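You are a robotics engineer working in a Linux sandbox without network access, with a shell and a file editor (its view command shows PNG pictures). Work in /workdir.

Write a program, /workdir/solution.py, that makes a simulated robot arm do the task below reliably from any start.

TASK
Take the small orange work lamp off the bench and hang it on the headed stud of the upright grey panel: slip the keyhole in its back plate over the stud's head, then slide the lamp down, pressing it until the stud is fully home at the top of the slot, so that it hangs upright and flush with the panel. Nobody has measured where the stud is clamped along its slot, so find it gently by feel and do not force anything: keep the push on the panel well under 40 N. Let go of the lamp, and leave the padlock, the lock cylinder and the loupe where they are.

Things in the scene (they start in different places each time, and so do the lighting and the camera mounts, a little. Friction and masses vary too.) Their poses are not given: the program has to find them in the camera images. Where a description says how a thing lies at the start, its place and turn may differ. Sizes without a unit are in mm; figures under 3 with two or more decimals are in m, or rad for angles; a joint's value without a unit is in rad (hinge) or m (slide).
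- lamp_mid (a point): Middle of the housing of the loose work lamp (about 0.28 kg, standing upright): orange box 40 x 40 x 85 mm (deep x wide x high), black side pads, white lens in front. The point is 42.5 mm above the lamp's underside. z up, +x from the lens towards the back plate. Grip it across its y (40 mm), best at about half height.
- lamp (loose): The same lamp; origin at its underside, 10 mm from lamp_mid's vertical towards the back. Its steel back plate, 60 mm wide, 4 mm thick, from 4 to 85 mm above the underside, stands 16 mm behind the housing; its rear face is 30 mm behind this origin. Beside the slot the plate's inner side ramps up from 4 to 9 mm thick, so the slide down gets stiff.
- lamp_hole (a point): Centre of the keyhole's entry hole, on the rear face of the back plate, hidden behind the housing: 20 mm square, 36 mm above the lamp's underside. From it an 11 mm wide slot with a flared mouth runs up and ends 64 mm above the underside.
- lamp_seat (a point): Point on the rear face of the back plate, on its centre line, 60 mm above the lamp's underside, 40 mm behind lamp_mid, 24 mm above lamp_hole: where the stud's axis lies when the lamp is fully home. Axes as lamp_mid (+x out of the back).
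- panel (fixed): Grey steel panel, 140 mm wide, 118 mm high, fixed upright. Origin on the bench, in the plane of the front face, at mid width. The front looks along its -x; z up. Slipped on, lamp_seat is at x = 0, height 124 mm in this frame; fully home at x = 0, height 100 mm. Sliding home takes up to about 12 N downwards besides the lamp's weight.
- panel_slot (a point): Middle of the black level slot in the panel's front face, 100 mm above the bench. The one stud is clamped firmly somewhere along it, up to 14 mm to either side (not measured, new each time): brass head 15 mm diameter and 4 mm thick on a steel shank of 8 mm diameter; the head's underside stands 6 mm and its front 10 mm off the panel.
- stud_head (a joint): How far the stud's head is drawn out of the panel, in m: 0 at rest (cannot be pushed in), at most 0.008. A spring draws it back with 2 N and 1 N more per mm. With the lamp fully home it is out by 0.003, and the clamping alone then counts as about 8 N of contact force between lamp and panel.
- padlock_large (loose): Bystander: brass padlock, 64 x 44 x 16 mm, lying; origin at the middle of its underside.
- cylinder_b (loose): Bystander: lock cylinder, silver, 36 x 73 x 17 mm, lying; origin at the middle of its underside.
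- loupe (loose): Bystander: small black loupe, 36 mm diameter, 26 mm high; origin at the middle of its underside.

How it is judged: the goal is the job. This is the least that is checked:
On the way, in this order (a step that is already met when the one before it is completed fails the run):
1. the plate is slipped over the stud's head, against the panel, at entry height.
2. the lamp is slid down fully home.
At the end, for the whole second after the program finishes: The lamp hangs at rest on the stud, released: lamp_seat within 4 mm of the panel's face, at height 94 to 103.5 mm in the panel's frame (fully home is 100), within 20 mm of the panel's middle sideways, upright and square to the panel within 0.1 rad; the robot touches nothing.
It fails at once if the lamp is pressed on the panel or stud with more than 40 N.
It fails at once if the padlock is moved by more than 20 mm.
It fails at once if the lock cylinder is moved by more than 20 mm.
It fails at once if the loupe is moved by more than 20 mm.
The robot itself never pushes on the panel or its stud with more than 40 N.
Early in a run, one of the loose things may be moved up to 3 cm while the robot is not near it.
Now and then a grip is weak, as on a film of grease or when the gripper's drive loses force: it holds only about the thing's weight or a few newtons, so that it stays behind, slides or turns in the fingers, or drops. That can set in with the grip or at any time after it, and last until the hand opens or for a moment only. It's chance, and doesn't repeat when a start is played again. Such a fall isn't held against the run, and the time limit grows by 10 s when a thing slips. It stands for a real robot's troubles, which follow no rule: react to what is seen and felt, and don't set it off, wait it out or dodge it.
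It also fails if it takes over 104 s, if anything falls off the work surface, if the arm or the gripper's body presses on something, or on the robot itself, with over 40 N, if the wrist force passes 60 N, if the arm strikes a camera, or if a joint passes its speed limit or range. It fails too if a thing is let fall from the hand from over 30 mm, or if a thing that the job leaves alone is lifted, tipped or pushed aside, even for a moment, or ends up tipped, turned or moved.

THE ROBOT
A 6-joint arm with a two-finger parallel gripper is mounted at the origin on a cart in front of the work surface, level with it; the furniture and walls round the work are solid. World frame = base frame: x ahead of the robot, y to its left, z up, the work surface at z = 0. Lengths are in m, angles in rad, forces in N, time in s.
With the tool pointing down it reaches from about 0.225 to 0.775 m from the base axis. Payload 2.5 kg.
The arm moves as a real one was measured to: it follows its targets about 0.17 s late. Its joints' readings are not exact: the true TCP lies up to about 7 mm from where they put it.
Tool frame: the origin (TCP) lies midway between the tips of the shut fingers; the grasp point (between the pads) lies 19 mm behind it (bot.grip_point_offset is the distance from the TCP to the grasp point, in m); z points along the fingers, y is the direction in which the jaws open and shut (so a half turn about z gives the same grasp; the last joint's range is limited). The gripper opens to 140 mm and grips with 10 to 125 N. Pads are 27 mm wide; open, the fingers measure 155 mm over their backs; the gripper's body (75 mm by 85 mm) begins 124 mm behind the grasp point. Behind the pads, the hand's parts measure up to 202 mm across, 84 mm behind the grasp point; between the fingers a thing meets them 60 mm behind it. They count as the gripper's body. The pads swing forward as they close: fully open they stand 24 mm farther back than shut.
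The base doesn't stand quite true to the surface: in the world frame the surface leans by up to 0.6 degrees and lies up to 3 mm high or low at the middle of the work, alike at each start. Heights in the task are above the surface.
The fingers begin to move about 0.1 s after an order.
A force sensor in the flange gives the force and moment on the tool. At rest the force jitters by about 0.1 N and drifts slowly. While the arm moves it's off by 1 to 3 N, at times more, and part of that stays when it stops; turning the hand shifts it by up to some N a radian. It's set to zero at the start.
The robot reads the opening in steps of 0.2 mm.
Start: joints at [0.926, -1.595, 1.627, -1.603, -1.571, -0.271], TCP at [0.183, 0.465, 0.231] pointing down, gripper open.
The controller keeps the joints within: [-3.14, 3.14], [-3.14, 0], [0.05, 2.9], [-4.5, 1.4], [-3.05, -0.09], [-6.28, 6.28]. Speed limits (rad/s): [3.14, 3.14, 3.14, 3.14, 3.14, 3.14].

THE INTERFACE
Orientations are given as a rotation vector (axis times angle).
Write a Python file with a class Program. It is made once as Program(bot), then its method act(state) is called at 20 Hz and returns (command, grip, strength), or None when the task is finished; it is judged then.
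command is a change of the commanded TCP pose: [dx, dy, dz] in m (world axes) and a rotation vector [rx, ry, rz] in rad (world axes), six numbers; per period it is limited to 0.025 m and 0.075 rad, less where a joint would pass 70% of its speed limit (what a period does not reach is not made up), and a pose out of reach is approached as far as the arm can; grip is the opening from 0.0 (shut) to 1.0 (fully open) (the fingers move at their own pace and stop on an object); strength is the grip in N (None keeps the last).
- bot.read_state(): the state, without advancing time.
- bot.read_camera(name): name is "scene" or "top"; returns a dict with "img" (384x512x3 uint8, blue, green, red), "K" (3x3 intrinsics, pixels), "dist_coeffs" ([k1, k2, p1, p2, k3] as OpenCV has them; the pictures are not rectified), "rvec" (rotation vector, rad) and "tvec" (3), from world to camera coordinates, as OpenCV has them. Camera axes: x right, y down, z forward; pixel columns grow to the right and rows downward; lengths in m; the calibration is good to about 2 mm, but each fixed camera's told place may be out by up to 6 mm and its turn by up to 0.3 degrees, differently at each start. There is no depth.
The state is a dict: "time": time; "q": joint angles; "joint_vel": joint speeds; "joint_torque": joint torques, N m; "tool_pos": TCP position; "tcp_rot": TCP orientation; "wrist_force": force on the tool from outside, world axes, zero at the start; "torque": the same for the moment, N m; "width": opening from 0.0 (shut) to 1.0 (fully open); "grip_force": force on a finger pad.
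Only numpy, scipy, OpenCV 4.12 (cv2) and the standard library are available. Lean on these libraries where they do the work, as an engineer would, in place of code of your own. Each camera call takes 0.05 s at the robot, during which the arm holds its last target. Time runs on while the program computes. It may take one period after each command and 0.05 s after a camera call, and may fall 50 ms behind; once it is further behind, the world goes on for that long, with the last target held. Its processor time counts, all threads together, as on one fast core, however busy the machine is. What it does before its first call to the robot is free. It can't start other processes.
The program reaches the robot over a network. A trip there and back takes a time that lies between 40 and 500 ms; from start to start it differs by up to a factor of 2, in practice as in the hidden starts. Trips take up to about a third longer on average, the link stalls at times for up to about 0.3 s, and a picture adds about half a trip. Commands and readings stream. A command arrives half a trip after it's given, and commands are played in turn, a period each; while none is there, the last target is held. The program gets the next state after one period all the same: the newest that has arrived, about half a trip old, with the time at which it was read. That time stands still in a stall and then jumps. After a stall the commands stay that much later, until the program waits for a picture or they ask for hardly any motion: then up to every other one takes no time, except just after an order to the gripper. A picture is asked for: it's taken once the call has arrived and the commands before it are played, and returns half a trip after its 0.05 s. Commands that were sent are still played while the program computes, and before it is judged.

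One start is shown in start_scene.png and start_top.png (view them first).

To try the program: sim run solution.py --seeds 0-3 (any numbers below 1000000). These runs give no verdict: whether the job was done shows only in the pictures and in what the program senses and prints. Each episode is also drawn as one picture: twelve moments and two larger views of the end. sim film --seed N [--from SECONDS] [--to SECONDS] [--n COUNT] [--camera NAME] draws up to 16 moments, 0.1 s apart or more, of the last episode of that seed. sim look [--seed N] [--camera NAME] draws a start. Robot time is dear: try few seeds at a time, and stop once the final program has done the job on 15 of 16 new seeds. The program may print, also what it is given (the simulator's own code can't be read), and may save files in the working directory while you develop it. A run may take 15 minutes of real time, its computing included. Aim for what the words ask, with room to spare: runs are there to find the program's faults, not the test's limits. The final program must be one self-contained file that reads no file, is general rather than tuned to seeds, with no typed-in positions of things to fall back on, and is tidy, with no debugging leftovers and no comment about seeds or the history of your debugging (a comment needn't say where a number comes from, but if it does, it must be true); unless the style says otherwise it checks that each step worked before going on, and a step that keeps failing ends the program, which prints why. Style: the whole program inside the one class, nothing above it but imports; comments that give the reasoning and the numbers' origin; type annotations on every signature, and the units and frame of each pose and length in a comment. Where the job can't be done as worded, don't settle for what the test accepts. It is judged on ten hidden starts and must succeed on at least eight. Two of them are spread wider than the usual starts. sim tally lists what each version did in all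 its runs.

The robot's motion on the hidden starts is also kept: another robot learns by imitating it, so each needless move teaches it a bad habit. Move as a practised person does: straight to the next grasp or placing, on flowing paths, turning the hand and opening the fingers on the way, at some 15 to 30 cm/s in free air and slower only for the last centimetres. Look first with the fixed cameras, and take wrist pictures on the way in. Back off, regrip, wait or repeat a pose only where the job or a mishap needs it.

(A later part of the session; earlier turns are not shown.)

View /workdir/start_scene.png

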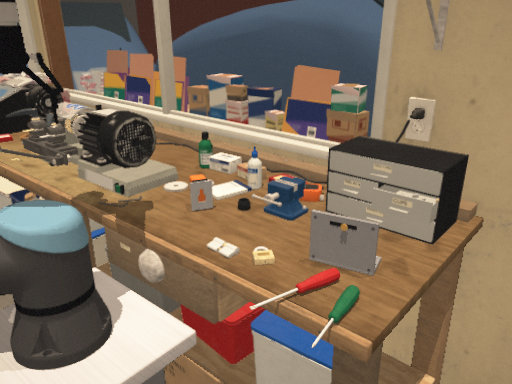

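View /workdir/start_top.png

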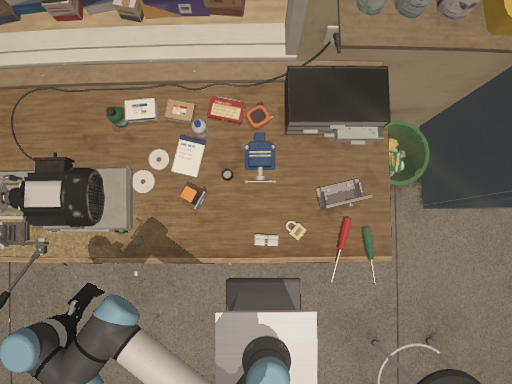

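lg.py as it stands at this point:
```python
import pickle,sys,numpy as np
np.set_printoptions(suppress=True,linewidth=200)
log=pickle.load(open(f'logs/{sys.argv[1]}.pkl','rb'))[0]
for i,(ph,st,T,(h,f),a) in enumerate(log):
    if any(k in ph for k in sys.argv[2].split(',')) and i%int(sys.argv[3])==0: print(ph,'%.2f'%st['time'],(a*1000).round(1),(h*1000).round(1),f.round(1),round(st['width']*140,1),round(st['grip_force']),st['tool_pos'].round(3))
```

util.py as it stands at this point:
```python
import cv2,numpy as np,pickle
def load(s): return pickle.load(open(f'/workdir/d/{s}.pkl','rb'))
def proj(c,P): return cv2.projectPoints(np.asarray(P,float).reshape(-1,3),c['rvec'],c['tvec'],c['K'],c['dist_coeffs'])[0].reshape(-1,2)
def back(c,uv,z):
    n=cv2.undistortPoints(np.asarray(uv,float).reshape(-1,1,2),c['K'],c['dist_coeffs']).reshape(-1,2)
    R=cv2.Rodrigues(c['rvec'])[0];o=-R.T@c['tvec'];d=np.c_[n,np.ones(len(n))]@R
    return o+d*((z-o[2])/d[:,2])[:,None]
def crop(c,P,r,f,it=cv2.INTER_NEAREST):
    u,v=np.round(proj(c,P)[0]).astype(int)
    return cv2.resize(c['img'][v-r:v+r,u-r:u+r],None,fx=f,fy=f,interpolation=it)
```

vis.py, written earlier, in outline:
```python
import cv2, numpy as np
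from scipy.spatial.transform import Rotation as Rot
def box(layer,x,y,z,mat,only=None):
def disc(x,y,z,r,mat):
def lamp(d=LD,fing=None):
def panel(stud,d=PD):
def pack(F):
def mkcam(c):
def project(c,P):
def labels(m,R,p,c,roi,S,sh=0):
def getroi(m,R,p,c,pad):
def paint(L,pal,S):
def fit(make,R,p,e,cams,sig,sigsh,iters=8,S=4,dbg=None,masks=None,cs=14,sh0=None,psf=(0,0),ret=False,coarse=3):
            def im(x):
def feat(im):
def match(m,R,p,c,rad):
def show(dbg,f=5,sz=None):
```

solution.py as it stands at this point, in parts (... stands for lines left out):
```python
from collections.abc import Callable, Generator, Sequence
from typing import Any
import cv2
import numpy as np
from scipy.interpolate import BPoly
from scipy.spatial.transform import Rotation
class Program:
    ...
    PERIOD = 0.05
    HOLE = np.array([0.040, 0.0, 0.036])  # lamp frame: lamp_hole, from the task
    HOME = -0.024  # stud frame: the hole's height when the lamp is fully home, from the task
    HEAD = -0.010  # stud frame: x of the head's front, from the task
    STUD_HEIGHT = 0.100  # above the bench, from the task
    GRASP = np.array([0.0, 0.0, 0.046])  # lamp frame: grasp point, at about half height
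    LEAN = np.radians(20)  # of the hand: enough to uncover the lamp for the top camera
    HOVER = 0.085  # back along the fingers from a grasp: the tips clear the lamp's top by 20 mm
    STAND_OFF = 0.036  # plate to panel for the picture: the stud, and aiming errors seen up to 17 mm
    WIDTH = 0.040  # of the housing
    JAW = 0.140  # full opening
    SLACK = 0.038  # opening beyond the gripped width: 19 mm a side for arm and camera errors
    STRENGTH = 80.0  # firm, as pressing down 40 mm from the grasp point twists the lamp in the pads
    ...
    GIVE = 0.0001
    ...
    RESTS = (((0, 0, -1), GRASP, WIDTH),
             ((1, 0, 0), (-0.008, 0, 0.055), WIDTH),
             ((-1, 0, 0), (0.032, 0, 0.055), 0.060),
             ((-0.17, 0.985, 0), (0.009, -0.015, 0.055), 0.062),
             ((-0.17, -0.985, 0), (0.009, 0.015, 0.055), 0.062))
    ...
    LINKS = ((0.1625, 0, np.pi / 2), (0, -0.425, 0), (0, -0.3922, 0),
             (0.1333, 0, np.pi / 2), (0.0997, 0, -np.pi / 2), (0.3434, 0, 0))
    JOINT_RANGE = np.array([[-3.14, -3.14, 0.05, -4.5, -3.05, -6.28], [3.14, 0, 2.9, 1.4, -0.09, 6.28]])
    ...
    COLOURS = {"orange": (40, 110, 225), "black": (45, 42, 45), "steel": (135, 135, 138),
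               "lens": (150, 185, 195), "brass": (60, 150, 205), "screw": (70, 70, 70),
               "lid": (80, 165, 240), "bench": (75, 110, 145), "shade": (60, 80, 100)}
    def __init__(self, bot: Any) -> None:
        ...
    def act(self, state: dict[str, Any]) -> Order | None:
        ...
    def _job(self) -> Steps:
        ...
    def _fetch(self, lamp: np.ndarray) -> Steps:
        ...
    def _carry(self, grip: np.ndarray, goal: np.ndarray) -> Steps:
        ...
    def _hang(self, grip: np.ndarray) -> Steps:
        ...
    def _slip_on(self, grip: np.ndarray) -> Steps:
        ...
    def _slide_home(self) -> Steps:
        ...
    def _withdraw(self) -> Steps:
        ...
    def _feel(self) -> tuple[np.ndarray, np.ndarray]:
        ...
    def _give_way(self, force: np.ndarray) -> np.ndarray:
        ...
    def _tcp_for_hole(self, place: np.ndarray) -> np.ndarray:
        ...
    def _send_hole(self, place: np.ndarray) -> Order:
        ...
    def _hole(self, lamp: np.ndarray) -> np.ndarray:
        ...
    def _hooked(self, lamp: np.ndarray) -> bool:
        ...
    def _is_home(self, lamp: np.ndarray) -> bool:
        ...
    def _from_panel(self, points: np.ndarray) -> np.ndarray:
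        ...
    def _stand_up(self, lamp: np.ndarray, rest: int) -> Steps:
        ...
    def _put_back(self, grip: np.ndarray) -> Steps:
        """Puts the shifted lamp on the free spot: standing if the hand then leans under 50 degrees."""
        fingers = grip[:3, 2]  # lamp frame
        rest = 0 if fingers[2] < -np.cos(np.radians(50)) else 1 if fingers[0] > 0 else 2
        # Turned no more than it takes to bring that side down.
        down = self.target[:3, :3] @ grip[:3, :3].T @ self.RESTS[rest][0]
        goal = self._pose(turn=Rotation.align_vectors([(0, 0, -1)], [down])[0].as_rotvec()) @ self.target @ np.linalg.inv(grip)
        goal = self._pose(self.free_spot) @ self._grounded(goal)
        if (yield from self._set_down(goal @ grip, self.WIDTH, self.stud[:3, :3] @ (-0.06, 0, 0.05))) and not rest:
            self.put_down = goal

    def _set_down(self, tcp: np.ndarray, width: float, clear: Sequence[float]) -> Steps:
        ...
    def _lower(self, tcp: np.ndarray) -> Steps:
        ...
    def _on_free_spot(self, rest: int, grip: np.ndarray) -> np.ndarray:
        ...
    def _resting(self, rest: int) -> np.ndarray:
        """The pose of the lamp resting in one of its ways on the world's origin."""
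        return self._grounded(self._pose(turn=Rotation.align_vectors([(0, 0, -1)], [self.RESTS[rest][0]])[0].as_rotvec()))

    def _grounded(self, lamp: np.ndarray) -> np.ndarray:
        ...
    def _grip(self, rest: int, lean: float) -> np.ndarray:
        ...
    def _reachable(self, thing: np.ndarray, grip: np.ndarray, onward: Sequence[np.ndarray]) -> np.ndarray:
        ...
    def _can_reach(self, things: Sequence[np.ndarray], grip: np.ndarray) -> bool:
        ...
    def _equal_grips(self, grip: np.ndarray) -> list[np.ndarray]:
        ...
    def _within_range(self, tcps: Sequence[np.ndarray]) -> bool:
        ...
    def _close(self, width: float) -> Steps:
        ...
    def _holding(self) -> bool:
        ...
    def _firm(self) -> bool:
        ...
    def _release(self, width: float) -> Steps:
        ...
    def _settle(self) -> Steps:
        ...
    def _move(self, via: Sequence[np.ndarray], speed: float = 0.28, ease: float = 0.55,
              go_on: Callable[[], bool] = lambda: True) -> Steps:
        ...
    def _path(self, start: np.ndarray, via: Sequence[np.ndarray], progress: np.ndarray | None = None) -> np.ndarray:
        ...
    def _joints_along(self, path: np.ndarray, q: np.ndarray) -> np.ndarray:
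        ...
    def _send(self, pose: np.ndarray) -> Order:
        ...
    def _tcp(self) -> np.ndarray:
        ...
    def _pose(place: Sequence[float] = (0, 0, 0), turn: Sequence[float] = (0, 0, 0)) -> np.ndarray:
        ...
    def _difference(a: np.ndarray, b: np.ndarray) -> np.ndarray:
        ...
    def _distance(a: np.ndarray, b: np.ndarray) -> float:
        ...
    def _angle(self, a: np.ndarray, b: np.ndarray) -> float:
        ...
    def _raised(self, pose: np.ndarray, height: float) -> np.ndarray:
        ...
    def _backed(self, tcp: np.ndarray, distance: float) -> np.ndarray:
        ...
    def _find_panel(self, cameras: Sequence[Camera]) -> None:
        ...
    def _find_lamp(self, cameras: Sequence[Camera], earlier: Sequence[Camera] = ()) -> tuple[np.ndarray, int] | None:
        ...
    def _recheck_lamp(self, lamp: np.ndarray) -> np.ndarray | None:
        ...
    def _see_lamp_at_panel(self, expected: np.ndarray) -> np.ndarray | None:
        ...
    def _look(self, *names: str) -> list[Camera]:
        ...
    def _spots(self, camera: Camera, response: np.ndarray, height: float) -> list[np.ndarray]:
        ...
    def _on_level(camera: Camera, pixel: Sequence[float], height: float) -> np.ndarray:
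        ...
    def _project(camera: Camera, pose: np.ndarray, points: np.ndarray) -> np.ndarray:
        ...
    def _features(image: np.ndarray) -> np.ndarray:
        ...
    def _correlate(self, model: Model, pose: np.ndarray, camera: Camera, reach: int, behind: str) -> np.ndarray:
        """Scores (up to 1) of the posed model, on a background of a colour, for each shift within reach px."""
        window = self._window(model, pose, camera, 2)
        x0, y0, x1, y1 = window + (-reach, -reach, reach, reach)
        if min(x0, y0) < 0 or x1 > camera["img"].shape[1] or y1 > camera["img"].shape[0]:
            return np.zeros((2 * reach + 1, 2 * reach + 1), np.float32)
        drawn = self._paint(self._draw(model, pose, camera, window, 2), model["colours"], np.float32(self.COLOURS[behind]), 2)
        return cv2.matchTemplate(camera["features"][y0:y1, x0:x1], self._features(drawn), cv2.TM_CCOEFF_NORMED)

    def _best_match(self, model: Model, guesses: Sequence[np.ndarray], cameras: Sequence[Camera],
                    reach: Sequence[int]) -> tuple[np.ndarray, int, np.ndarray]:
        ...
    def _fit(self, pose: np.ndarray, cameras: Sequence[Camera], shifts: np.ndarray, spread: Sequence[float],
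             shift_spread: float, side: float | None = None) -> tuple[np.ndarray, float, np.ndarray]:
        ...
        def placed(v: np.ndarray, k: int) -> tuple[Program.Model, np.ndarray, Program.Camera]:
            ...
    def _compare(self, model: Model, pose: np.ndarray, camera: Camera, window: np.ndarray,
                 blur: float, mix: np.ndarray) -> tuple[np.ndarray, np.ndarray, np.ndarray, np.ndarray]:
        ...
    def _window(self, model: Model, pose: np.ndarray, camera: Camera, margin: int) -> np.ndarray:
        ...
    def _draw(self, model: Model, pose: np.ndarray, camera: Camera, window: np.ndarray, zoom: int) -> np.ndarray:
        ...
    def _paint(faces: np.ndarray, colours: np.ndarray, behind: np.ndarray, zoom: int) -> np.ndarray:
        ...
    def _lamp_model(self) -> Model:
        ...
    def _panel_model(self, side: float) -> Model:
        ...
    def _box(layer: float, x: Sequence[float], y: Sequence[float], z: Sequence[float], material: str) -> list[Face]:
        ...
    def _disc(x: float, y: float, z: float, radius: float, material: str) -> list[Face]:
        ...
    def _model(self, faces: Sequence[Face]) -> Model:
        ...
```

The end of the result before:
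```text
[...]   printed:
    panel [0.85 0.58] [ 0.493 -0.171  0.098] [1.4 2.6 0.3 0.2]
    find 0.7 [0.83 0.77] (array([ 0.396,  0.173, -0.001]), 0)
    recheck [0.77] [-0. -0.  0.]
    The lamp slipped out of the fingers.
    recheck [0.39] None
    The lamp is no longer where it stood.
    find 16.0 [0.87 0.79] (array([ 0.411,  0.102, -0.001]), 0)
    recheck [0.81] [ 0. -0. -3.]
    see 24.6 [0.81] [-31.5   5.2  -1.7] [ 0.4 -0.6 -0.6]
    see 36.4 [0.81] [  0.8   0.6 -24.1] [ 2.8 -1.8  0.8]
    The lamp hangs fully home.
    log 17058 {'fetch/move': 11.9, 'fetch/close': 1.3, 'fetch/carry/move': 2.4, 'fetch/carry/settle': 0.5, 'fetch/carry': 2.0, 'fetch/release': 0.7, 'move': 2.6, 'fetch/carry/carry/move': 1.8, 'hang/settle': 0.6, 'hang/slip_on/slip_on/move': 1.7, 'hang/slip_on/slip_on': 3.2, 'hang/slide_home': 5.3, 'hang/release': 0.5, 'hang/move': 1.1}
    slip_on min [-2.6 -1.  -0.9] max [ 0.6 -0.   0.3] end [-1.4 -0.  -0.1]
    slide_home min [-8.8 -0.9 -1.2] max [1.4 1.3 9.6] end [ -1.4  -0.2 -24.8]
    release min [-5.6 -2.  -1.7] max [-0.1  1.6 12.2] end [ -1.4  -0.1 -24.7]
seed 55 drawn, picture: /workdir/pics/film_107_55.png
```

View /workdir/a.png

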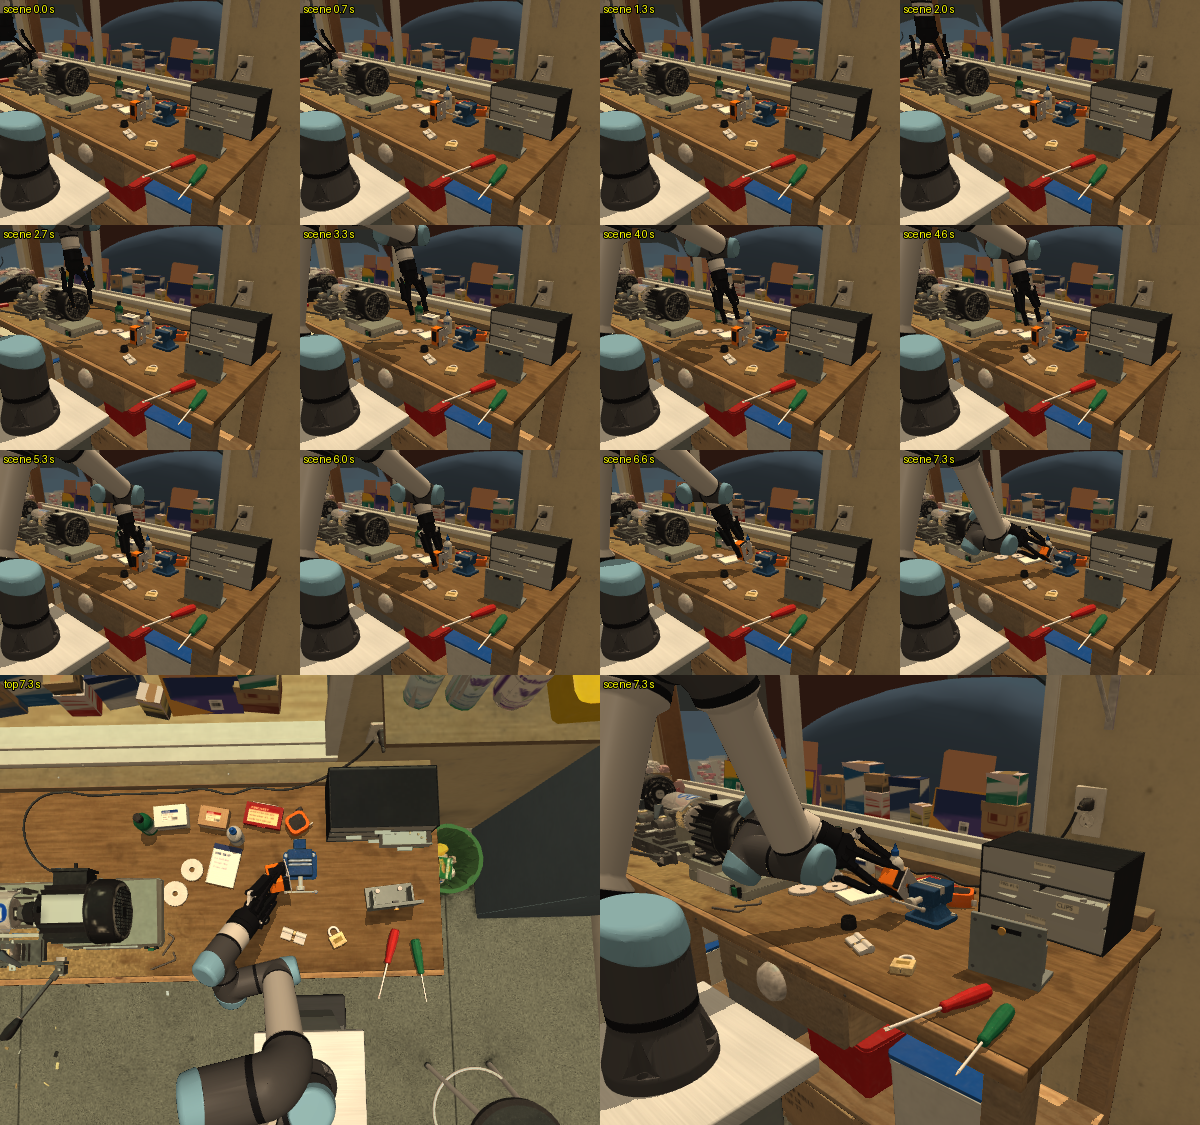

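```bash
cd /workdir; python3 lg.py 24538 carry,fetch/lower 4 | head -12 | cut -d']' -f3-; python3 - <<'E'
from util import *
d=pickle.load(open('d/28.pkl','rb'))
def tri(a,b):
    return min(((np.linalg.norm(back(d['top'],a,z)-back(d['scene'],b,z)),z,back(d['top'],a,z)[0].round(3)) for z in np.arange(0,.15,.002)),key=lambda t:t[0])
print('jaw end',tri((200+310/5,120+155/5),(200+448/5,140+182/5)),'screw',tri((200+256/5,120+285/5),(200+305/5,140+245/5)))
log=pickle.load(open('logs/24538.pkl','rb'))[0]
print(np.array([l[1]['tool_pos']-(0,0,.028) for l in log if 'carry' in l[0]])[::5].round(3))
E
awk 'length>125{print FILENAME": "FNR": "length}' solution.py; sed -n 1,300p solution.py
```

```text
 [-1.2  1.3  4.9] 39.2 79 [0.578 0.129 0.028]
 [ 0.7  0.6 -2.4] 39.7 26 [0.578 0.129 0.028]
 [-0.1  0.4 -3.3] 39.7 25 [0.578 0.129 0.034]
 [ 0.2  0.4 -3. ] 39.2 82 [0.578 0.128 0.056]
 [ 0.2  0.4 -3.7] 39.2 82 [0.577 0.128 0.058]
 [-0.   0.5 -3.6] 39.2 82 [0.577 0.128 0.058]
 [ 0.6  0.5 -3.4] 39.2 82 [0.577 0.128 0.057]
 [ 0.2  0.8 -2.9] 39.2 82 [0.577 0.128 0.056]
 [ 0.4  0.8 -3.1] 39.2 82 [0.577 0.128 0.055]
 [ 0.3  0.7 -2.6] 39.2 82 [0.577 0.128 0.054]
 [-0.1  0.  -3.1] 39.2 82 [0.577 0.128 0.053]
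 [ 0.7  0.6 -3.2] 39.2 82 [0.577 0.128 0.052]
jaw end (np.float64(0.0058871019588279845), np.float64(0.08600000000000001), array([ 0.632, -0.013,  0.086])) screw (np.float64(0.0030473188977843493), np.float64(0.066), array([0.558, 0.021, 0.066]))
[[ 0.578  0.129  0.   ]
 [ 0.578  0.129  0.   ]
 [ 0.578  0.134  0.   ]
 [ 0.578  0.134  0.001]
 [ 0.577  0.133  0.03 ]
 [ 0.562  0.106  0.08 ]
 [ 0.531  0.05   0.098]
 [ 0.498 -0.011  0.099]
 [ 0.468 -0.07   0.095]
 [ 0.444 -0.124  0.09 ]
 [ 0.424 -0.177  0.082]
 [ 0.418 -0.231  0.071]]
solution.py: 363: 127
solution.py: 691: 126
from collections.abc import Callable, Generator, Sequence
from typing import Any

import cv2
import numpy as np
from scipy.interpolate import BPoly
from scipy.spatial.transform import Rotation


class Program:
    """Hangs the work lamp on the panel's stud.

    Lamp and panel are located by fitting rendered box models to both cameras. The hand leans
    towards the lens, so both cameras also see the lamp when it is held in front of the stud; that
    picture cancels the errors of the arm and of the camera mounts. The rest is done by feel.

    Lengths are in m, angles in rad, forces in N and times in s, unless stated. A pose is a 4x4
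    matrix in the world frame, unless stated. A "grip" is the TCP's pose in the lamp frame.
      lamp frame: origin on the underside below lamp_mid, x from the lens to the back plate, z up.
      panel frame: as in the task.
      stud frame: the panel frame moved to where the stud's axis meets the panel's face.
    """

    Order = tuple[np.ndarray, float, float]  # what act() returns
    Steps = Generator[Order, None, Any]  # a part of the job: yields one order per period
    Camera = dict[str, Any]  # a picture with its calibration
    Model = dict[str, np.ndarray]  # flat, coloured faces in the thing's own frame
    Face = tuple[float, np.ndarray, np.ndarray, str]  # layer (x, mm), corners (mm), normal, material

    PERIOD = 0.05
    HOLE = np.array([0.040, 0.0, 0.036])  # lamp frame: lamp_hole, from the task
    HOME = -0.024  # stud frame: the hole's height when the lamp is fully home, from the task
    HEAD = -0.010  # stud frame: x of the head's front, from the task
    STUD_HEIGHT = 0.100  # above the bench, from the task
    GRASP = np.array([0.0, 0.0, 0.046])  # lamp frame: grasp point, at about half height
    LEAN = np.radians(20)  # of the hand: enough to uncover the lamp for the top camera
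    HOVER = 0.085  # back along the fingers from a grasp: the tips clear the lamp's top by 20 mm
    STAND_OFF = 0.036  # plate to panel for the picture: the stud, and aiming errors seen up to 17 mm
    WIDTH = 0.040  # of the housing
    JAW = 0.140  # full opening
    SLACK = 0.038  # opening beyond the gripped width: 19 mm a side for arm and camera errors
    STRENGTH = 80.0  # firm, as pressing down 40 mm from the grasp point twists the lamp in the pads
    # m/N, measured at the panel: the TCP gives this much along x for a push along x or along z,
    # and about twice as much along z.
    GIVE = 0.0001
    # The ways the lamp can rest on the bench, in the lamp frame: the direction that points down,
    # a grasp point that keeps the fingertips off the bench, and the width gripped there. It stands,
    # or lies on its plate, its lens, or a side (propped 10 degrees by the wider plate).
    RESTS = (((0, 0, -1), GRASP, WIDTH),
             ((1, 0, 0), (-0.008, 0, 0.055), WIDTH),
             ((-1, 0, 0), (0.032, 0, 0.055), 0.060),
             ((-0.17, 0.985, 0), (0.009, -0.015, 0.055), 0.062),
             ((-0.17, -0.985, 0), (0.009, 0.015, 0.055), 0.062))
    # Denavit-Hartenberg (d, a, alpha) of a UR5e, with the tool's length in the last d. They
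    # reproduce the reported TCP to about 1 mm, and serve only to pace and to vet moves.
    LINKS = ((0.1625, 0, np.pi / 2), (0, -0.425, 0), (0, -0.3922, 0),
             (0.1333, 0, np.pi / 2), (0.0997, 0, -np.pi / 2), (0.3434, 0, 0))
    JOINT_RANGE = np.array([[-3.14, -3.14, 0.05, -4.5, -3.05, -6.28], [3.14, 0, 2.9, 1.4, -0.09, 6.28]])
    # Typical blue, green, red in the pictures; the fine fit finds each face's actual colour.
    COLOURS = {"orange": (40, 110, 225), "black": (45, 42, 45), "steel": (135, 135, 138),
               "lens": (150, 185, 195), "brass": (60, 150, 205), "screw": (70, 70, 70),
               "lid": (80, 165, 240), "bench": (75, 110, 145), "shade": (60, 80, 100)}

    def __init__(self, bot: Any) -> None:
        cv2.setNumThreads(1)
        self.bot = bot
        self.lamp_model = self._lamp_model()
        self.state: dict[str, Any] = {}
        self.target = np.eye(4)  # commanded TCP pose
        self.opening = self.JAW  # commanded opening
        self.stud = np.eye(4)  # pose of the stud frame
        self.panel_shifts = np.zeros((2, 2))  # px: make the top and scene cameras agree at the panel
        self.lamp_shift = np.zeros(2)  # px: the scene camera's shift where the lamp was found
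        self.lamp_score = 0.0  # how well the lamp matched in the scene picture there
        self.free_spot = np.zeros(3)  # world: where the lamp first stood, so where it can be put down
        self.put_down: np.ndarray | None = None  # pose of a lamp just stood there for a new grip
        self.doubt = 0.002  # how far the end of the slot may be from where zero_tcp puts it
        self.zero_tcp = np.zeros(3)  # world: reported TCP position with the hole at the stud's origin
        self.zero_force = np.zeros(3)  # world: force reading while nothing is touched
        self.script = self._job()

    def act(self, state: dict[str, Any]) -> Order | None:
        self.state = state
        try:
            return next(self.script, None)
        except RuntimeError as reason:
            print(f"Stopped: {reason}.")
            return None

    # ------------------------------------------------------------------ the job

    def _job(self) -> Steps:
        start = self.target = self._tcp()
        first = self._look("top", "scene")
        self._find_panel(first)
        found = self._find_lamp(first)
        if found:
            self.free_spot = found[0][:3, 3] * (1, 1, 0)
        for _ in range(6):
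            if not found:
                raise RuntimeError("the lamp is not to be seen on the bench")
            lamp, rest = found
            if rest:
                yield from self._stand_up(lamp, rest)
            else:
                grip = yield from self._fetch(lamp)
                if grip is not None and (yield from self._hang(grip)):
                    print("The lamp hangs fully home.")
                    return
            if self.put_down is not None:
                found, self.put_down = (self.put_down, 0), None
                continue
            # After a mishap, look again from the start pose, which hides nothing from either camera.
            self.opening = self.WIDTH + self.SLACK
            above = self._raised(self.target, max(0.0, start[2, 3] - self.target[2, 3]))
            yield from self._move([above, above, self._reachable(np.eye(4), start, [])])
            found = self._find_lamp(self._look("top", "scene"), first)
        raise RuntimeError("the lamp was lost again and again")

    def _fetch(self, lamp: np.ndarray) -> Steps:
        """Brings the standing lamp to the front of the stud. Returns the grip, or None if it is lost."""
        before_stud = self.stud @ self._pose((-self.STAND_OFF, 0, 0) - self.HOLE)
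        for _ in range(3):
            grip = self._reachable(lamp, self._grip(0, self.LEAN), [before_stud])
            self.opening = self.WIDTH + self.SLACK
            hover = self._backed(lamp @ grip, self.HOVER)
            yield from self._move([self._backed(hover, min(0.07, self._distance(self.target, hover) / 2)), hover])
            lamp = self._recheck_lamp(lamp)
            if lamp is None:
                print("The lamp is no longer where it stood.")
                return None
            hover = self._backed(lamp @ grip, self.HOVER)
            yield from self._move([hover, hover, lamp @ grip], speed=0.15)
            if (yield from self._close(self.WIDTH)):
                if (yield from self._carry(grip, before_stud)):
                    return grip
                if self._holding():
                    print("The grip has gone weak; setting the lamp down again.")
                    yield from self._lower(lamp @ grip)
                else:
                    print("The lamp slipped out of the fingers.")
                    if np.linalg.norm(self.state["tool_pos"][:2] - lamp[:2, 3]) > 0.08:
                        return None  # it fell on the way, rather than staying behind
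            yield from self._release(self.WIDTH)
        raise RuntimeError("the lamp cannot be gripped")

    def _carry(self, grip: np.ndarray, goal: np.ndarray) -> Steps:
        """Lifts the lamp and swings it, upright, to the lamp pose goal. False if it breaks off.

        It breaks off if the lamp is gone, or if the grip weakens while the lamp is still over its place.
        """
        start, outwards = self.target, -self.stud[:3, 0]
        # Room to keep from the panel: the plate's corners sweep 50 mm about the lamp's axis, and
        # 20 mm more is for aiming errors. A lamp that fell nearer than that is lifted outwards.
        room = min(0.070, self._from_panel((start @ np.linalg.inv(grip))[:3, 3]) - 0.002)
        lift = self._pose(3 * (0.070 - room) * outwards) @ self._raised(start, 0.12)
        for front in np.arange(0.02, 0.25, 0.02):  # curve in from no farther in front than that takes
            via = [lift, lift, self._pose(front * outwards) @ self._raised(goal @ grip, 0.025), goal @ grip]
            if self._from_panel((self._path(start, via) @ np.linalg.inv(grip))[:, :3, 3]).min() > room:
                break
        return (yield from self._move(
            via, go_on=lambda: self._holding() and (self._firm() or self._distance(start, self.target) > 0.06)))

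    def _hang(self, grip: np.ndarray) -> Steps:
        """From the front of the stud until the lamp hangs released. False if it must be fetched again."""
        planned = grip
        pressed_home = False
        for _ in range(8):
            if not pressed_home:
                yield from self._settle()
                lamp = self._see_lamp_at_panel(self.target @ np.linalg.inv(grip))
                if not self._holding() and (lamp is None or not self._hooked(lamp)):
                    print("The lamp fell from the fingers.")
                    return False
                if lamp is None:
                    raise RuntimeError("the lamp cannot be made out in the hand")
                self.target = self._tcp()  # drops any part of an order that the controller cut off
                grip = np.linalg.inv(lamp) @ self.target
                self.zero_tcp = self.target[:3, 3] - self.stud[:3, :3] @ self._hole(lamp)
                if not self._hooked(lamp):
                    if self._hole(lamp)[0] > self.HEAD - 0.003:
                        yield from self._withdraw()
                    elif self._angle(grip, planned) > 0.17 or grip[2, 3] - planned[2, 3] > 0.015:
                        print("The lamp has shifted in the fingers; putting it down for a new grip.")
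                        yield from self._put_back(grip)
                        return False
                    else:
                        pressed_home = (yield from self._slip_on(grip)) and (yield from self._slide_home())
                    continue
            # Either the end of the slot was felt, or the lamp is seen to be safe on the stud.
            expected = self.target @ np.linalg.inv(grip) if pressed_home else lamp
            yield from self._release(self.WIDTH)
            yield from self._move([self._backed(self.target, self.HOVER)], speed=0.15)
            lamp = self._see_lamp_at_panel(expected)
            if lamp is None or not self._hooked(lamp):
                print("The lamp did not stay on the stud.")
                return False
            if self._is_home(lamp):
                return True
            print("The lamp is not fully home; gripping it again.")
            # Keep the sideways offset seen between arm and cameras, so that the pads close evenly.
            grip = self._pose((0, grip[1, 3], 0)) @ planned
            yield from self._move([self._backed(lamp @ grip, 0.06), lamp @ grip], speed=0.12)
            yield from self._settle()
            self.zero_tcp = self.target[:3, 3] - self.stud[:3, :3] @ self._hole(lamp)
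            self.zero_force = self.state["wrist_force"]
            pressed_home = (yield from self._close(self.WIDTH)) and (yield from self._slide_home())
        raise RuntimeError("the lamp would not go home on the stud")

    def _slip_on(self, grip: np.ndarray) -> Steps:
        """Lines the hole up with the stud and feels its way in. True once the plate is on the panel.

        Force is felt about 0.5 s after the order that causes it, and grows by about 10 N per mm.
        So the speed is low wherever a touch can come, and the aim never runs far ahead of the reading.
        """
        aim = np.array([self.HEAD - 0.003, 0.0, 0.0])  # stud frame: where the hole is sent
        self.zero_force = self.state["wrist_force"]
        yield from self._move([self.stud @ self._pose(aim - self.HOLE) @ grip], speed=0.06, ease=0.35)
        self.zero_tcp = self.target[:3, 3] - self.stud[:3, :3] @ aim
        head = None  # stud frame: x at which the plate met the stud's head
        wound = 0.0  # angle covered on the search spiral; three turns reach 9 mm
        for _ in range(500):
            hole, force = self._feel()
            if not self._holding() or np.linalg.norm(force) > 28 or hole[0] > 0.004 or wound > 6 * np.pi:
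                break
            touching = force[0] < -2.0 and hole[0] > self.HEAD - 0.003
            if touching and hole[0] > 0.45 * self.HEAD:
                yield self._send_hole(np.r_[hole[0] + 2 * self.GIVE, aim[1:]])
                # A search puts the stud where it was felt, but only within the head's play in the hole.
                self.zero_tcp = self.zero_tcp + self.stud[:3, 1:3] @ aim[1:]
                self.doubt = 0.002 if head is None else 0.004
                return True
            if touching and head is None:
                head = hole[0]
            if head is not None and hole[0] < head + 0.0012:
                # Lean on the head with about 4 N and circle outwards at 5 mm/s until it drops in.
                # The turns are 3 mm apart, within the 5 mm play of the head in the hole.
                aim[0] = hole[0] + self.GIVE * (4.0 - force[2])
                if force[0] < -1.5 and np.linalg.norm(force[1:]) < 6:
                    radius = 0.003 * wound / (2 * np.pi)
                    wound += 0.005 * self.PERIOD / max(radius, 0.001)
                    aim[1:] += np.clip(radius * np.array([np.cos(wound), np.sin(wound)]) - aim[1:], -0.0004, 0.0004)
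                else:
                    aim[1:] = hole[1:] + self._give_way(force[1:]) * 8
            else:
                speed = np.interp(aim[0], (-0.008, -0.006, -0.003, -0.001), (0.004, 0.007, 0.007, 0.002))
                aim[0] += np.clip(hole[0] + 0.0035 - aim[0], 0, speed * self.PERIOD)
                aim[1:] += self._give_way(force[1:])
            yield self._send_hole(aim)
        print("The keyhole did not go over the stud.")
        yield self._send_hole(hole)
        return False

    def _slide_home(self) -> Steps:
        """Slides the lamp down the panel. True if the end of the slot is felt where it should be."""
        aim = self.stud[:3, :3].T @ (self.target[:3, 3] - self.zero_tcp)  # stud frame
        face = aim[0]  # stud frame: the x that keeps the plate lightly on the panel
        drag = 0.0  # the sliding friction, which the end of the slot has to stand out from
        for tick in range(300):
            hole, force = self._feel()
            near_home = hole[2] < self.HOME + self.doubt
            if not near_home:
                drag = max(0.0, drag + 0.2 * (force[2] - drag))
            # The task's 12 N of sliding, the lamp's 3 N and a clear step on top come to about 20 N.
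            press = np.clip(drag + 6.0, 9.0, 20.0)
            home = near_home and force[2] > press
            jammed = force[2] > min(drag + 9.0, 22.0) or np.linalg.norm(force) > 28
            if home or jammed or hole[2] < self.HOME - self.doubt - 0.002 or not self._holding():
                break
            if tick > 8:  # earlier readings still show the first touch
                face += np.clip(force[0] + 1.5, -5, 5) * 0.8 * self.GIVE * self.PERIOD
            # Pressing down bends the arm towards the panel, so draw back for the push that is coming.
            sag = 2 * self.GIVE * drag
            push = np.clip(drag + max(0.0, self.HOME - sag - aim[2]) / (3 * self.GIVE), force[2], press + 3)
            speed = np.interp(aim[2] + sag - self.HOME - self.doubt, (-0.001, 0.002), (0.0018, 0.007))
            aim[0] = face - 0.9 * self.GIVE * push
            aim[1] += self._give_way(force[1])
            aim[2] -= np.clip(aim[2] + sag + 0.004 - hole[2], 0, speed * self.PERIOD)
            yield self._send_hole(aim)
        if not home:
            print("The end of the slot was not felt.")
        yield self._send_hole(hole)  # takes the load off
        return home

    def _withdraw(self) -> Steps:
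        """Takes the unhooked lamp back to the stand-off, lifting the hole level with a head that is in it."""
        x, y, z = self._feel()[0]
        z = max(z, 0.0) if x > 0.7 * self.HEAD else z
        level, away = (self._tcp_for_hole(np.array([depth, y, z])) for depth in (x, -self.STAND_OFF))
        yield from self._move([level], speed=0.01, ease=0.2)
        yield from self._move([away], speed=0.02, go_on=lambda: self._feel()[1][0] < 6)

    def _feel(self) -> tuple[np.ndarray, np.ndarray]:
        """The hole's position and the force on the lamp, both in the stud frame."""
        axes = self.stud[:3, :3]
        return (self.state["tool_pos"] - self.zero_tcp) @ axes, (self.state["wrist_force"] - self.zero_force) @ axes

    def _give_way(self, force: np.ndarray) -> np.ndarray:
        """This period's step along a side force above 1.5 N; small enough to be stable with the delay."""
        return (force - np.clip(force, -1.5, 1.5)) * 1.5 * self.GIVE * self.PERIOD
```

```bash
cd /workdir; python3 - <<'E'
s=open('solution.py').read()
def rep(a,b):
    global s
    assert s.count(a)==1,a
    s=s.replace(a,b)
rep("        for _ in range(8):\n            if not pressed_home","        for attempt in range(8):\n            if not pressed_home")
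rep('''            print("The lamp is not fully home; gripping it again.")''','''            if attempt >= 5:
                break  # gives up with the lamp left hanging and the hand clear
            print("The lamp is not fully home; gripping it again.")''')
rep('''        goal = self._pose(turn=Rotation.align_vectors([(0, 0, -1)], [down])[0].as_rotvec()) @ self.target @ np.linalg.inv(grip)
        goal = self._pose(self.free_spot) @ self._grounded(goal)
''','''        goal = self._pose(self.free_spot) @ self._grounded(self._turn_down(down) @ self.target @ np.linalg.inv(grip))
''')
rep('''        return self._grounded(self._pose(turn=Rotation.align_vectors([(0, 0, -1)], [self.RESTS[rest][0]])[0].as_rotvec()))
''','''        return self._grounded(self._turn_down(self.RESTS[rest][0]))

    def _turn_down(self, direction: Sequence[float]) -> np.ndarray:
        """The smallest turn, as a pose, that makes a world direction point down."""
        return self._pose(turn=Rotation.align_vectors([(0, 0, -1)], [direction])[0].as_rotvec())
''')
rep('''        drawn = self._paint(self._draw(model, pose, camera, window, 2), model["colours"], np.float32(self.COLOURS[behind]), 2)
''','''        faces = self._draw(model, pose, camera, window, 2)
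        drawn = self._paint(faces, model["colours"], np.float32(self.COLOURS[behind]), 2)
''')
open('solution.py','w').write(s)
E
python3 - <<'E'
exec(open('/workdir/solution.py').read())
class B: grip_point_offset=.0188
p=Program(B())
for r in range(5):
    l=p._resting(r);print(r,l[:3,3].round(3),(l@p._grip(r,np.pi/4))[:3,2:].T.round(3).ravel())
E
sim run solution.py --seeds 100-107
```

```text
0 [0. 0. 0.] [ 0.707  0.    -0.707  0.013  0.     0.033]
1 [-0.046  0.     0.04 ] [-0.707  0.    -0.707 -0.004  0.     0.035]
2 [0.046 0.    0.022] [ 0.707  0.    -0.707  0.004  0.     0.041]
3 [ 0.008 -0.045  0.023] [ 0.12  -0.697 -0.707  0.007 -0.003  0.026]
4 [0.008 0.045 0.023] [ 0.12   0.697 -0.707  0.007  0.003  0.026]
seed 100: ran (23.2 s, 1.24 s of it while the program computed)
  peaks (forces smoothed over 0.04 s; joint_speed as a share of its limit): {'wrist_N': 9.75, 'joint_speed': 0.57}
  printed:
    The lamp hangs fully home.
seed 101: ran (24.25 s, 1.16 s of it while the program computed)
  peaks (forces smoothed over 0.04 s; joint_speed as a share of its limit): {'wrist_N': 9.97, 'joint_speed': 0.57}
  printed:
    The lamp hangs fully home.
seed 102: ran (23.48 s, 1.15 s of it while the program computed)
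  peaks (forces smoothed over 0.04 s; joint_speed as a share of its limit): {'wrist_N': 10.3, 'joint_speed': 0.57}
  printed:
    The lamp hangs fully home.
seed 103: ran (23.02 s, 1.16 s of it while the program computed)
  peaks (forces smoothed over 0.04 s; joint_speed as a share of its limit): {'wrist_N': 14.12, 'joint_speed': 0.38}
  printed:
    The lamp hangs fully home.
seed 104: ran (21.67 s, 1.18 s of it while the program computed)
  peaks (forces smoothed over 0.04 s; joint_speed as a share of its limit): {'wrist_N': 9.76, 'joint_speed': 0.25}
  printed:
    The lamp hangs fully home.
seed 105: ran (23.18 s, 1.12 s of it while the program computed)
  peaks (forces smoothed over 0.04 s; joint_speed as a share of its limit): {'wrist_N': 13.84, 'joint_speed': 0.42}
  printed:
    The lamp hangs fully home.
seed 106: ran (23.43 s, 1.2 s of it while the program computed)
  peaks (forces smoothed over 0.04 s; joint_speed as a share of its limit): {'wrist_N': 11.28, 'joint_speed': 0.44}
  printed:
    The lamp hangs fully home.
seed 107: ran (22.27 s, 1.19 s of it while the program computed)
  peaks (forces smoothed over 0.04 s; joint_speed as a share of its limit): {'wrist_N': 8.66, 'joint_speed': 0.54}
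  printed:
    The lamp hangs fully home.
seed 100 drawn, picture: /workdir/pics/film_115_100.png
seed 101 drawn, picture: /workdir/pics/film_115_101.png
seed 102 drawn, picture: /workdir/pics/film_115_102.png
seed 103 drawn, picture: /workdir/pics/film_115_103.png
seed 104 drawn, picture: /workdir/pics/film_115_104.png
seed 105 drawn, picture: /workdir/pics/film_115_105.png
seed 106 drawn, picture: /workdir/pics/film_115_106.png
seed 107 drawn, picture: /workdir/pics/film_115_107.png
8 run
```

```bash
cd /workdir; sim run solution.py --seeds 108-115 | grep -v drawn; python3 - <<'E'
import cv2,glob,numpy as np
from vis import tile
A=[]
for s in range(100,116):
    im=cv2.imread(sorted(glob.glob(f'pics/film_*_{s}.png'))[-1])
    a=np.hstack([im[675+150:675+310,200:470],im[675+180:675+340,600+220:600+480]]);cv2.putText(a,str(s),(3,15),0,.5,(0,255,0));A.append(a)
cv2.imwrite('a.png',cv2.resize(tile(A,3),None,fx=1.25,fy=1.25,interpolation=cv2.INTER_CUBIC))
E
sim tally | tail -8
```

View /workdir/a.png

View /workdir/pics/film_115_103.png

```text
seed 108: ran (21.67 s, 1.13 s of it while the program computed)
  peaks (forces smoothed over 0.04 s; joint_speed as a share of its limit): {'wrist_N': 10.14, 'joint_speed': 0.28}
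  printed:
    The lamp hangs fully home.
seed 109: ran (21.16 s, 1.13 s of it while the program computed)
  peaks (forces smoothed over 0.04 s; joint_speed as a share of its limit): {'wrist_N': 9.12, 'joint_speed': 0.37}
  printed:
    The lamp hangs fully home.
seed 110: ran (23.47 s, 1.23 s of it while the program computed)
  peaks (forces smoothed over 0.04 s; joint_speed as a share of its limit): {'wrist_N': 10.98, 'joint_speed': 0.3}
  printed:
    The lamp hangs fully home.
seed 111: ran (23.76 s, 1.14 s of it while the program computed)
  peaks (forces smoothed over 0.04 s; joint_speed as a share of its limit): {'wrist_N': 9.65, 'joint_speed': 0.57}
  printed:
    The lamp hangs fully home.
seed 112: ran (28.3 s, 1.23 s of it while the program computed)
  peaks (forces smoothed over 0.04 s; joint_speed as a share of its limit): {'wrist_N': 10.1, 'joint_speed': 0.33}
  printed:
    The grip has gone weak; setting the lamp down again.
    The lamp hangs fully home.
seed 113: ran (24.05 s, 1.14 s of it while the program computed)
  peaks (forces smoothed over 0.04 s; joint_speed as a share of its limit): {'wrist_N': 11.26, 'joint_speed': 0.49}
  printed:
    The lamp hangs fully home.
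seed 114: ran (29.04 s, 1.27 s of it while the program computed)
  peaks (forces smoothed over 0.04 s; joint_speed as a share of its limit): {'wrist_N': 8.61, 'joint_speed': 0.57}
  printed:
    The grip has gone weak; setting the lamp down again.
    The lamp hangs fully home.
seed 115: ran (22.1 s, 1.07 s of it while the program computed)
  peaks (forces smoothed over 0.04 s; joint_speed as a share of its limit): {'wrist_N': 10.39, 'joint_speed': 0.51}
  printed:
    The lamp hangs fully home.
8 run
version 18, dev.py: 1 runs, on seeds 58; peak wrist force 33 N, highest fall 2 mm, largest shift of a thing to be left alone 0 mm
version 19, dev.py: 1 runs, on seeds 31; peak wrist force 25 N, highest fall 14 mm, largest shift of a thing to be left alone 0 mm
version 20, dev.py: 1 runs, on seeds 28; peak wrist force 11 N, highest fall 0 mm, largest shift of a thing to be left alone 0 mm
version 21, dev.py: 1 runs, on seeds 31; peak wrist force 10 N, highest fall 0 mm, largest shift of a thing to be left alone 0 mm
version 22, dev.py: 2 runs, on seeds 48,55; peak wrist force 63 N, highest fall 6 mm, largest shift of a thing to be left alone 12 mm
version 23, dev.py: 1 runs, on seeds 44; peak wrist force 7 N, highest fall 9 mm, largest shift of a thing to be left alone 0 mm
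version 24, dev.py: 1 runs, on seeds 48; peak wrist force 14 N, highest fall 0 mm, largest shift of a thing to be left alone 0 mm
version 25, solution.py as it stands: 16 runs, on seeds 100-115; peak wrist force 14 N, highest fall 0 mm, largest shift of a thing to be left alone 0 mm
```

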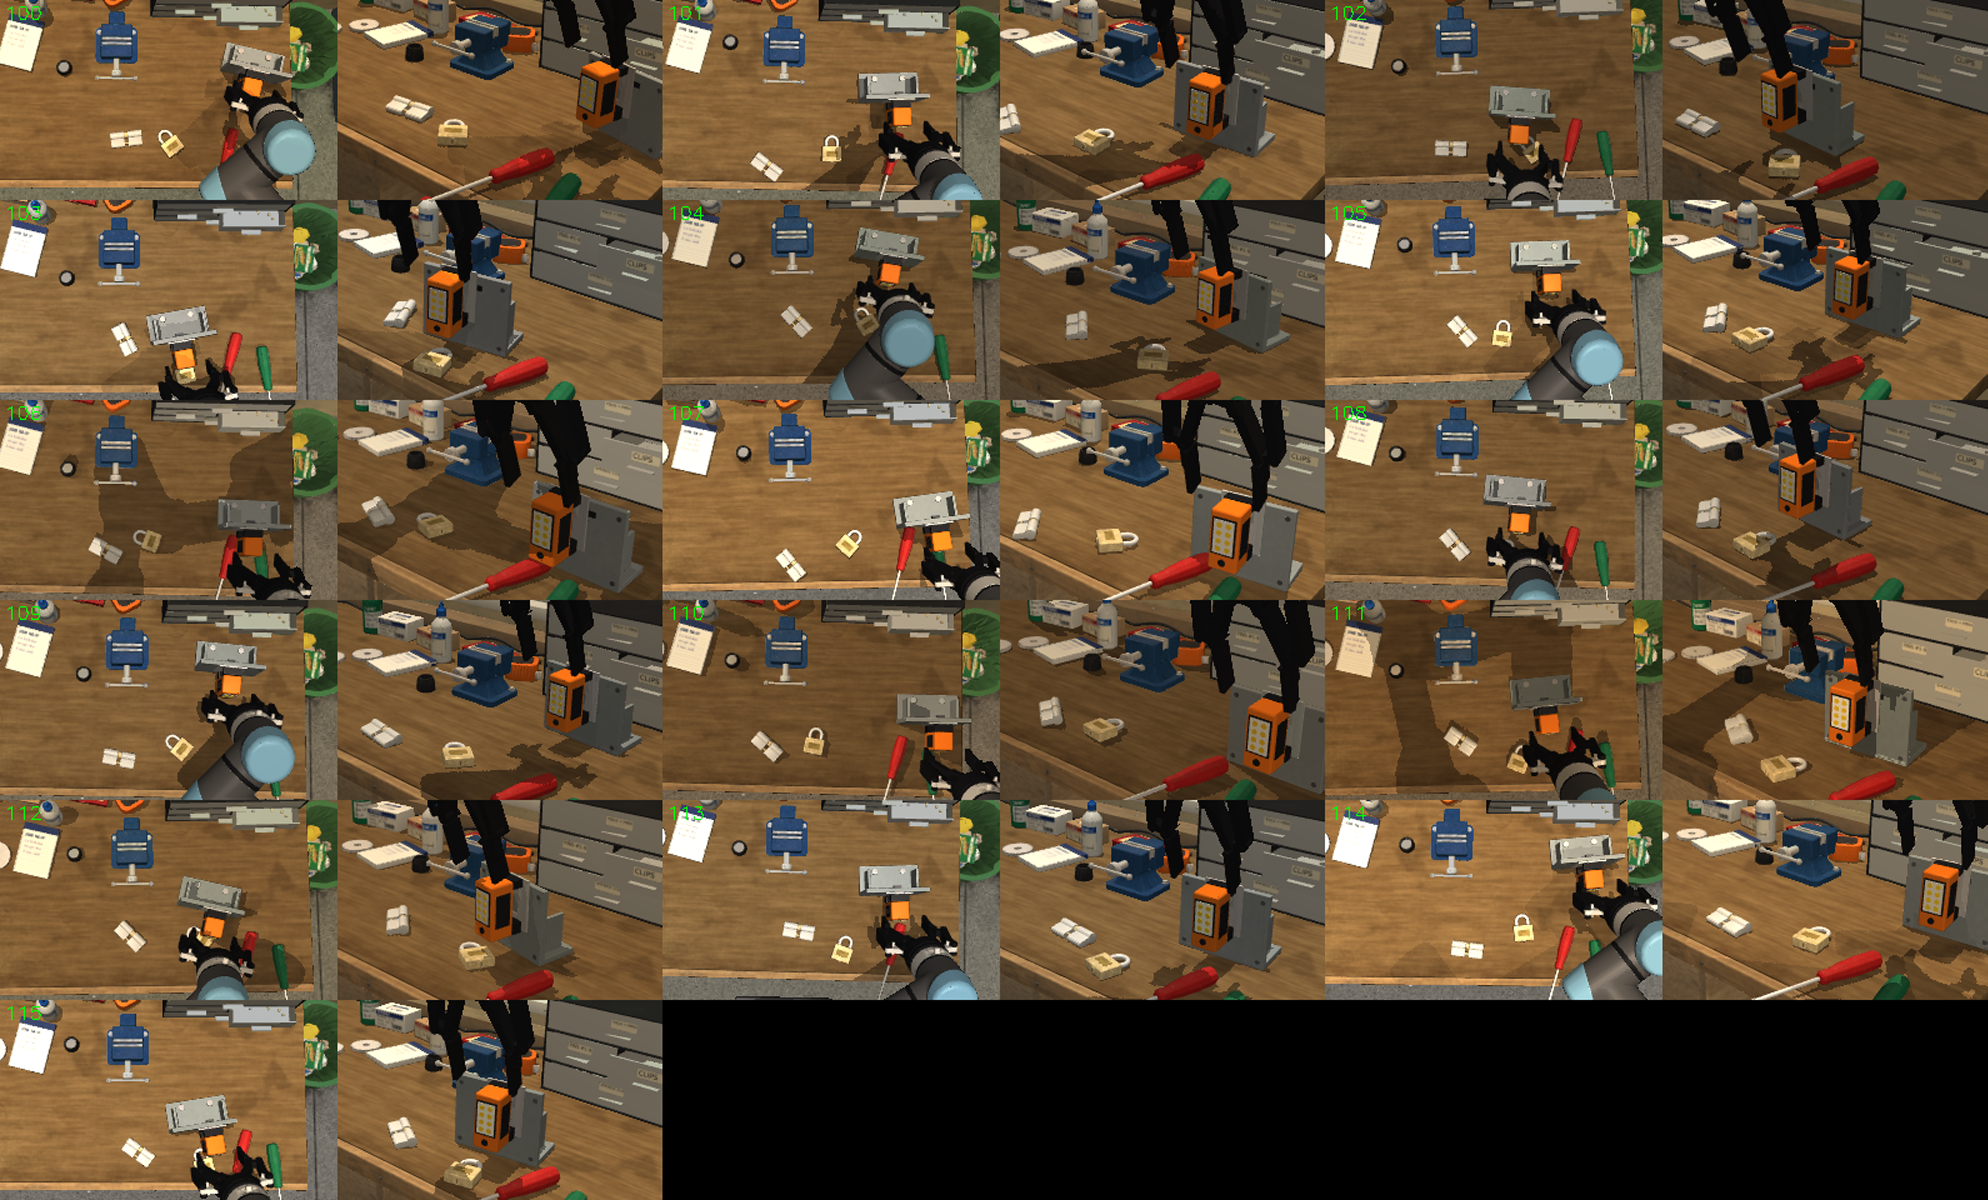

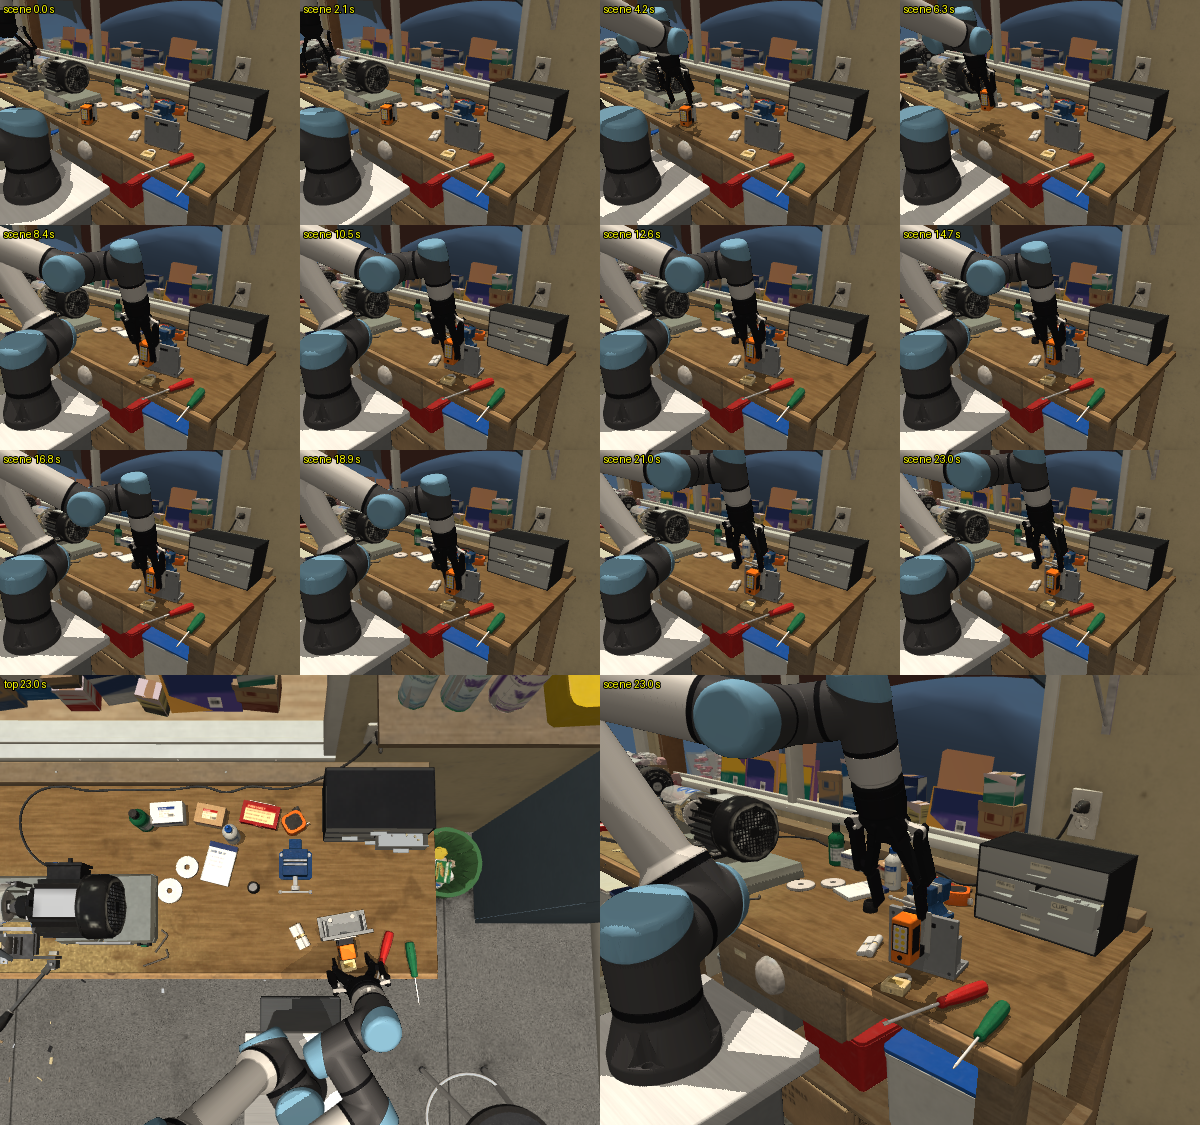

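```bash
cd /workdir; sim tally; grep -nE "seed|open\(|pickle" solution.py
```

```text
versions 1-13: 48 runs
version 14, dev.py: 1 runs, on seeds 30; peak wrist force 28 N, highest fall 0 mm, largest shift of a thing to be left alone 0 mm
version 15, dev.py: 1 runs, on seeds 21; peak wrist force 22 N, highest fall 0 mm, largest shift of a thing to be left alone 0 mm
version 16, grab2.py: 48 runs, on seeds 16-63; peak wrist force 0 N, highest fall 0 mm, largest shift of a thing to be left alone 0 mm
version 17, dev.py: 1 runs, on seeds 30; peak wrist force 8 N, highest fall 0 mm, largest shift of a thing to be left alone 0 mm
version 18, dev.py: 1 runs, on seeds 58; peak wrist force 33 N, highest fall 2 mm, largest shift of a thing to be left alone 0 mm
version 19, dev.py: 1 runs, on seeds 31; peak wrist force 25 N, highest fall 14 mm, largest shift of a thing to be left alone 0 mm
version 20, dev.py: 1 runs, on seeds 28; peak wrist force 11 N, highest fall 0 mm, largest shift of a thing to be left alone 0 mm
version 21, dev.py: 1 runs, on seeds 31; peak wrist force 10 N, highest fall 0 mm, largest shift of a thing to be left alone 0 mm
version 22, dev.py: 2 runs, on seeds 48,55; peak wrist force 63 N, highest fall 6 mm, largest shift of a thing to be left alone 12 mm
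version 23, dev.py: 1 runs, on seeds 44; peak wrist force 7 N, highest fall 9 mm, largest shift of a thing to be left alone 0 mm
version 24, dev.py: 1 runs, on seeds 48; peak wrist force 14 N, highest fall 0 mm, largest shift of a thing to be left alone 0 mm
version 25, solution.py as it stands: 16 runs, on seeds 100-115; peak wrist force 14 N, highest fall 0 mm, largest shift of a thing to be left alone 0 mm
```

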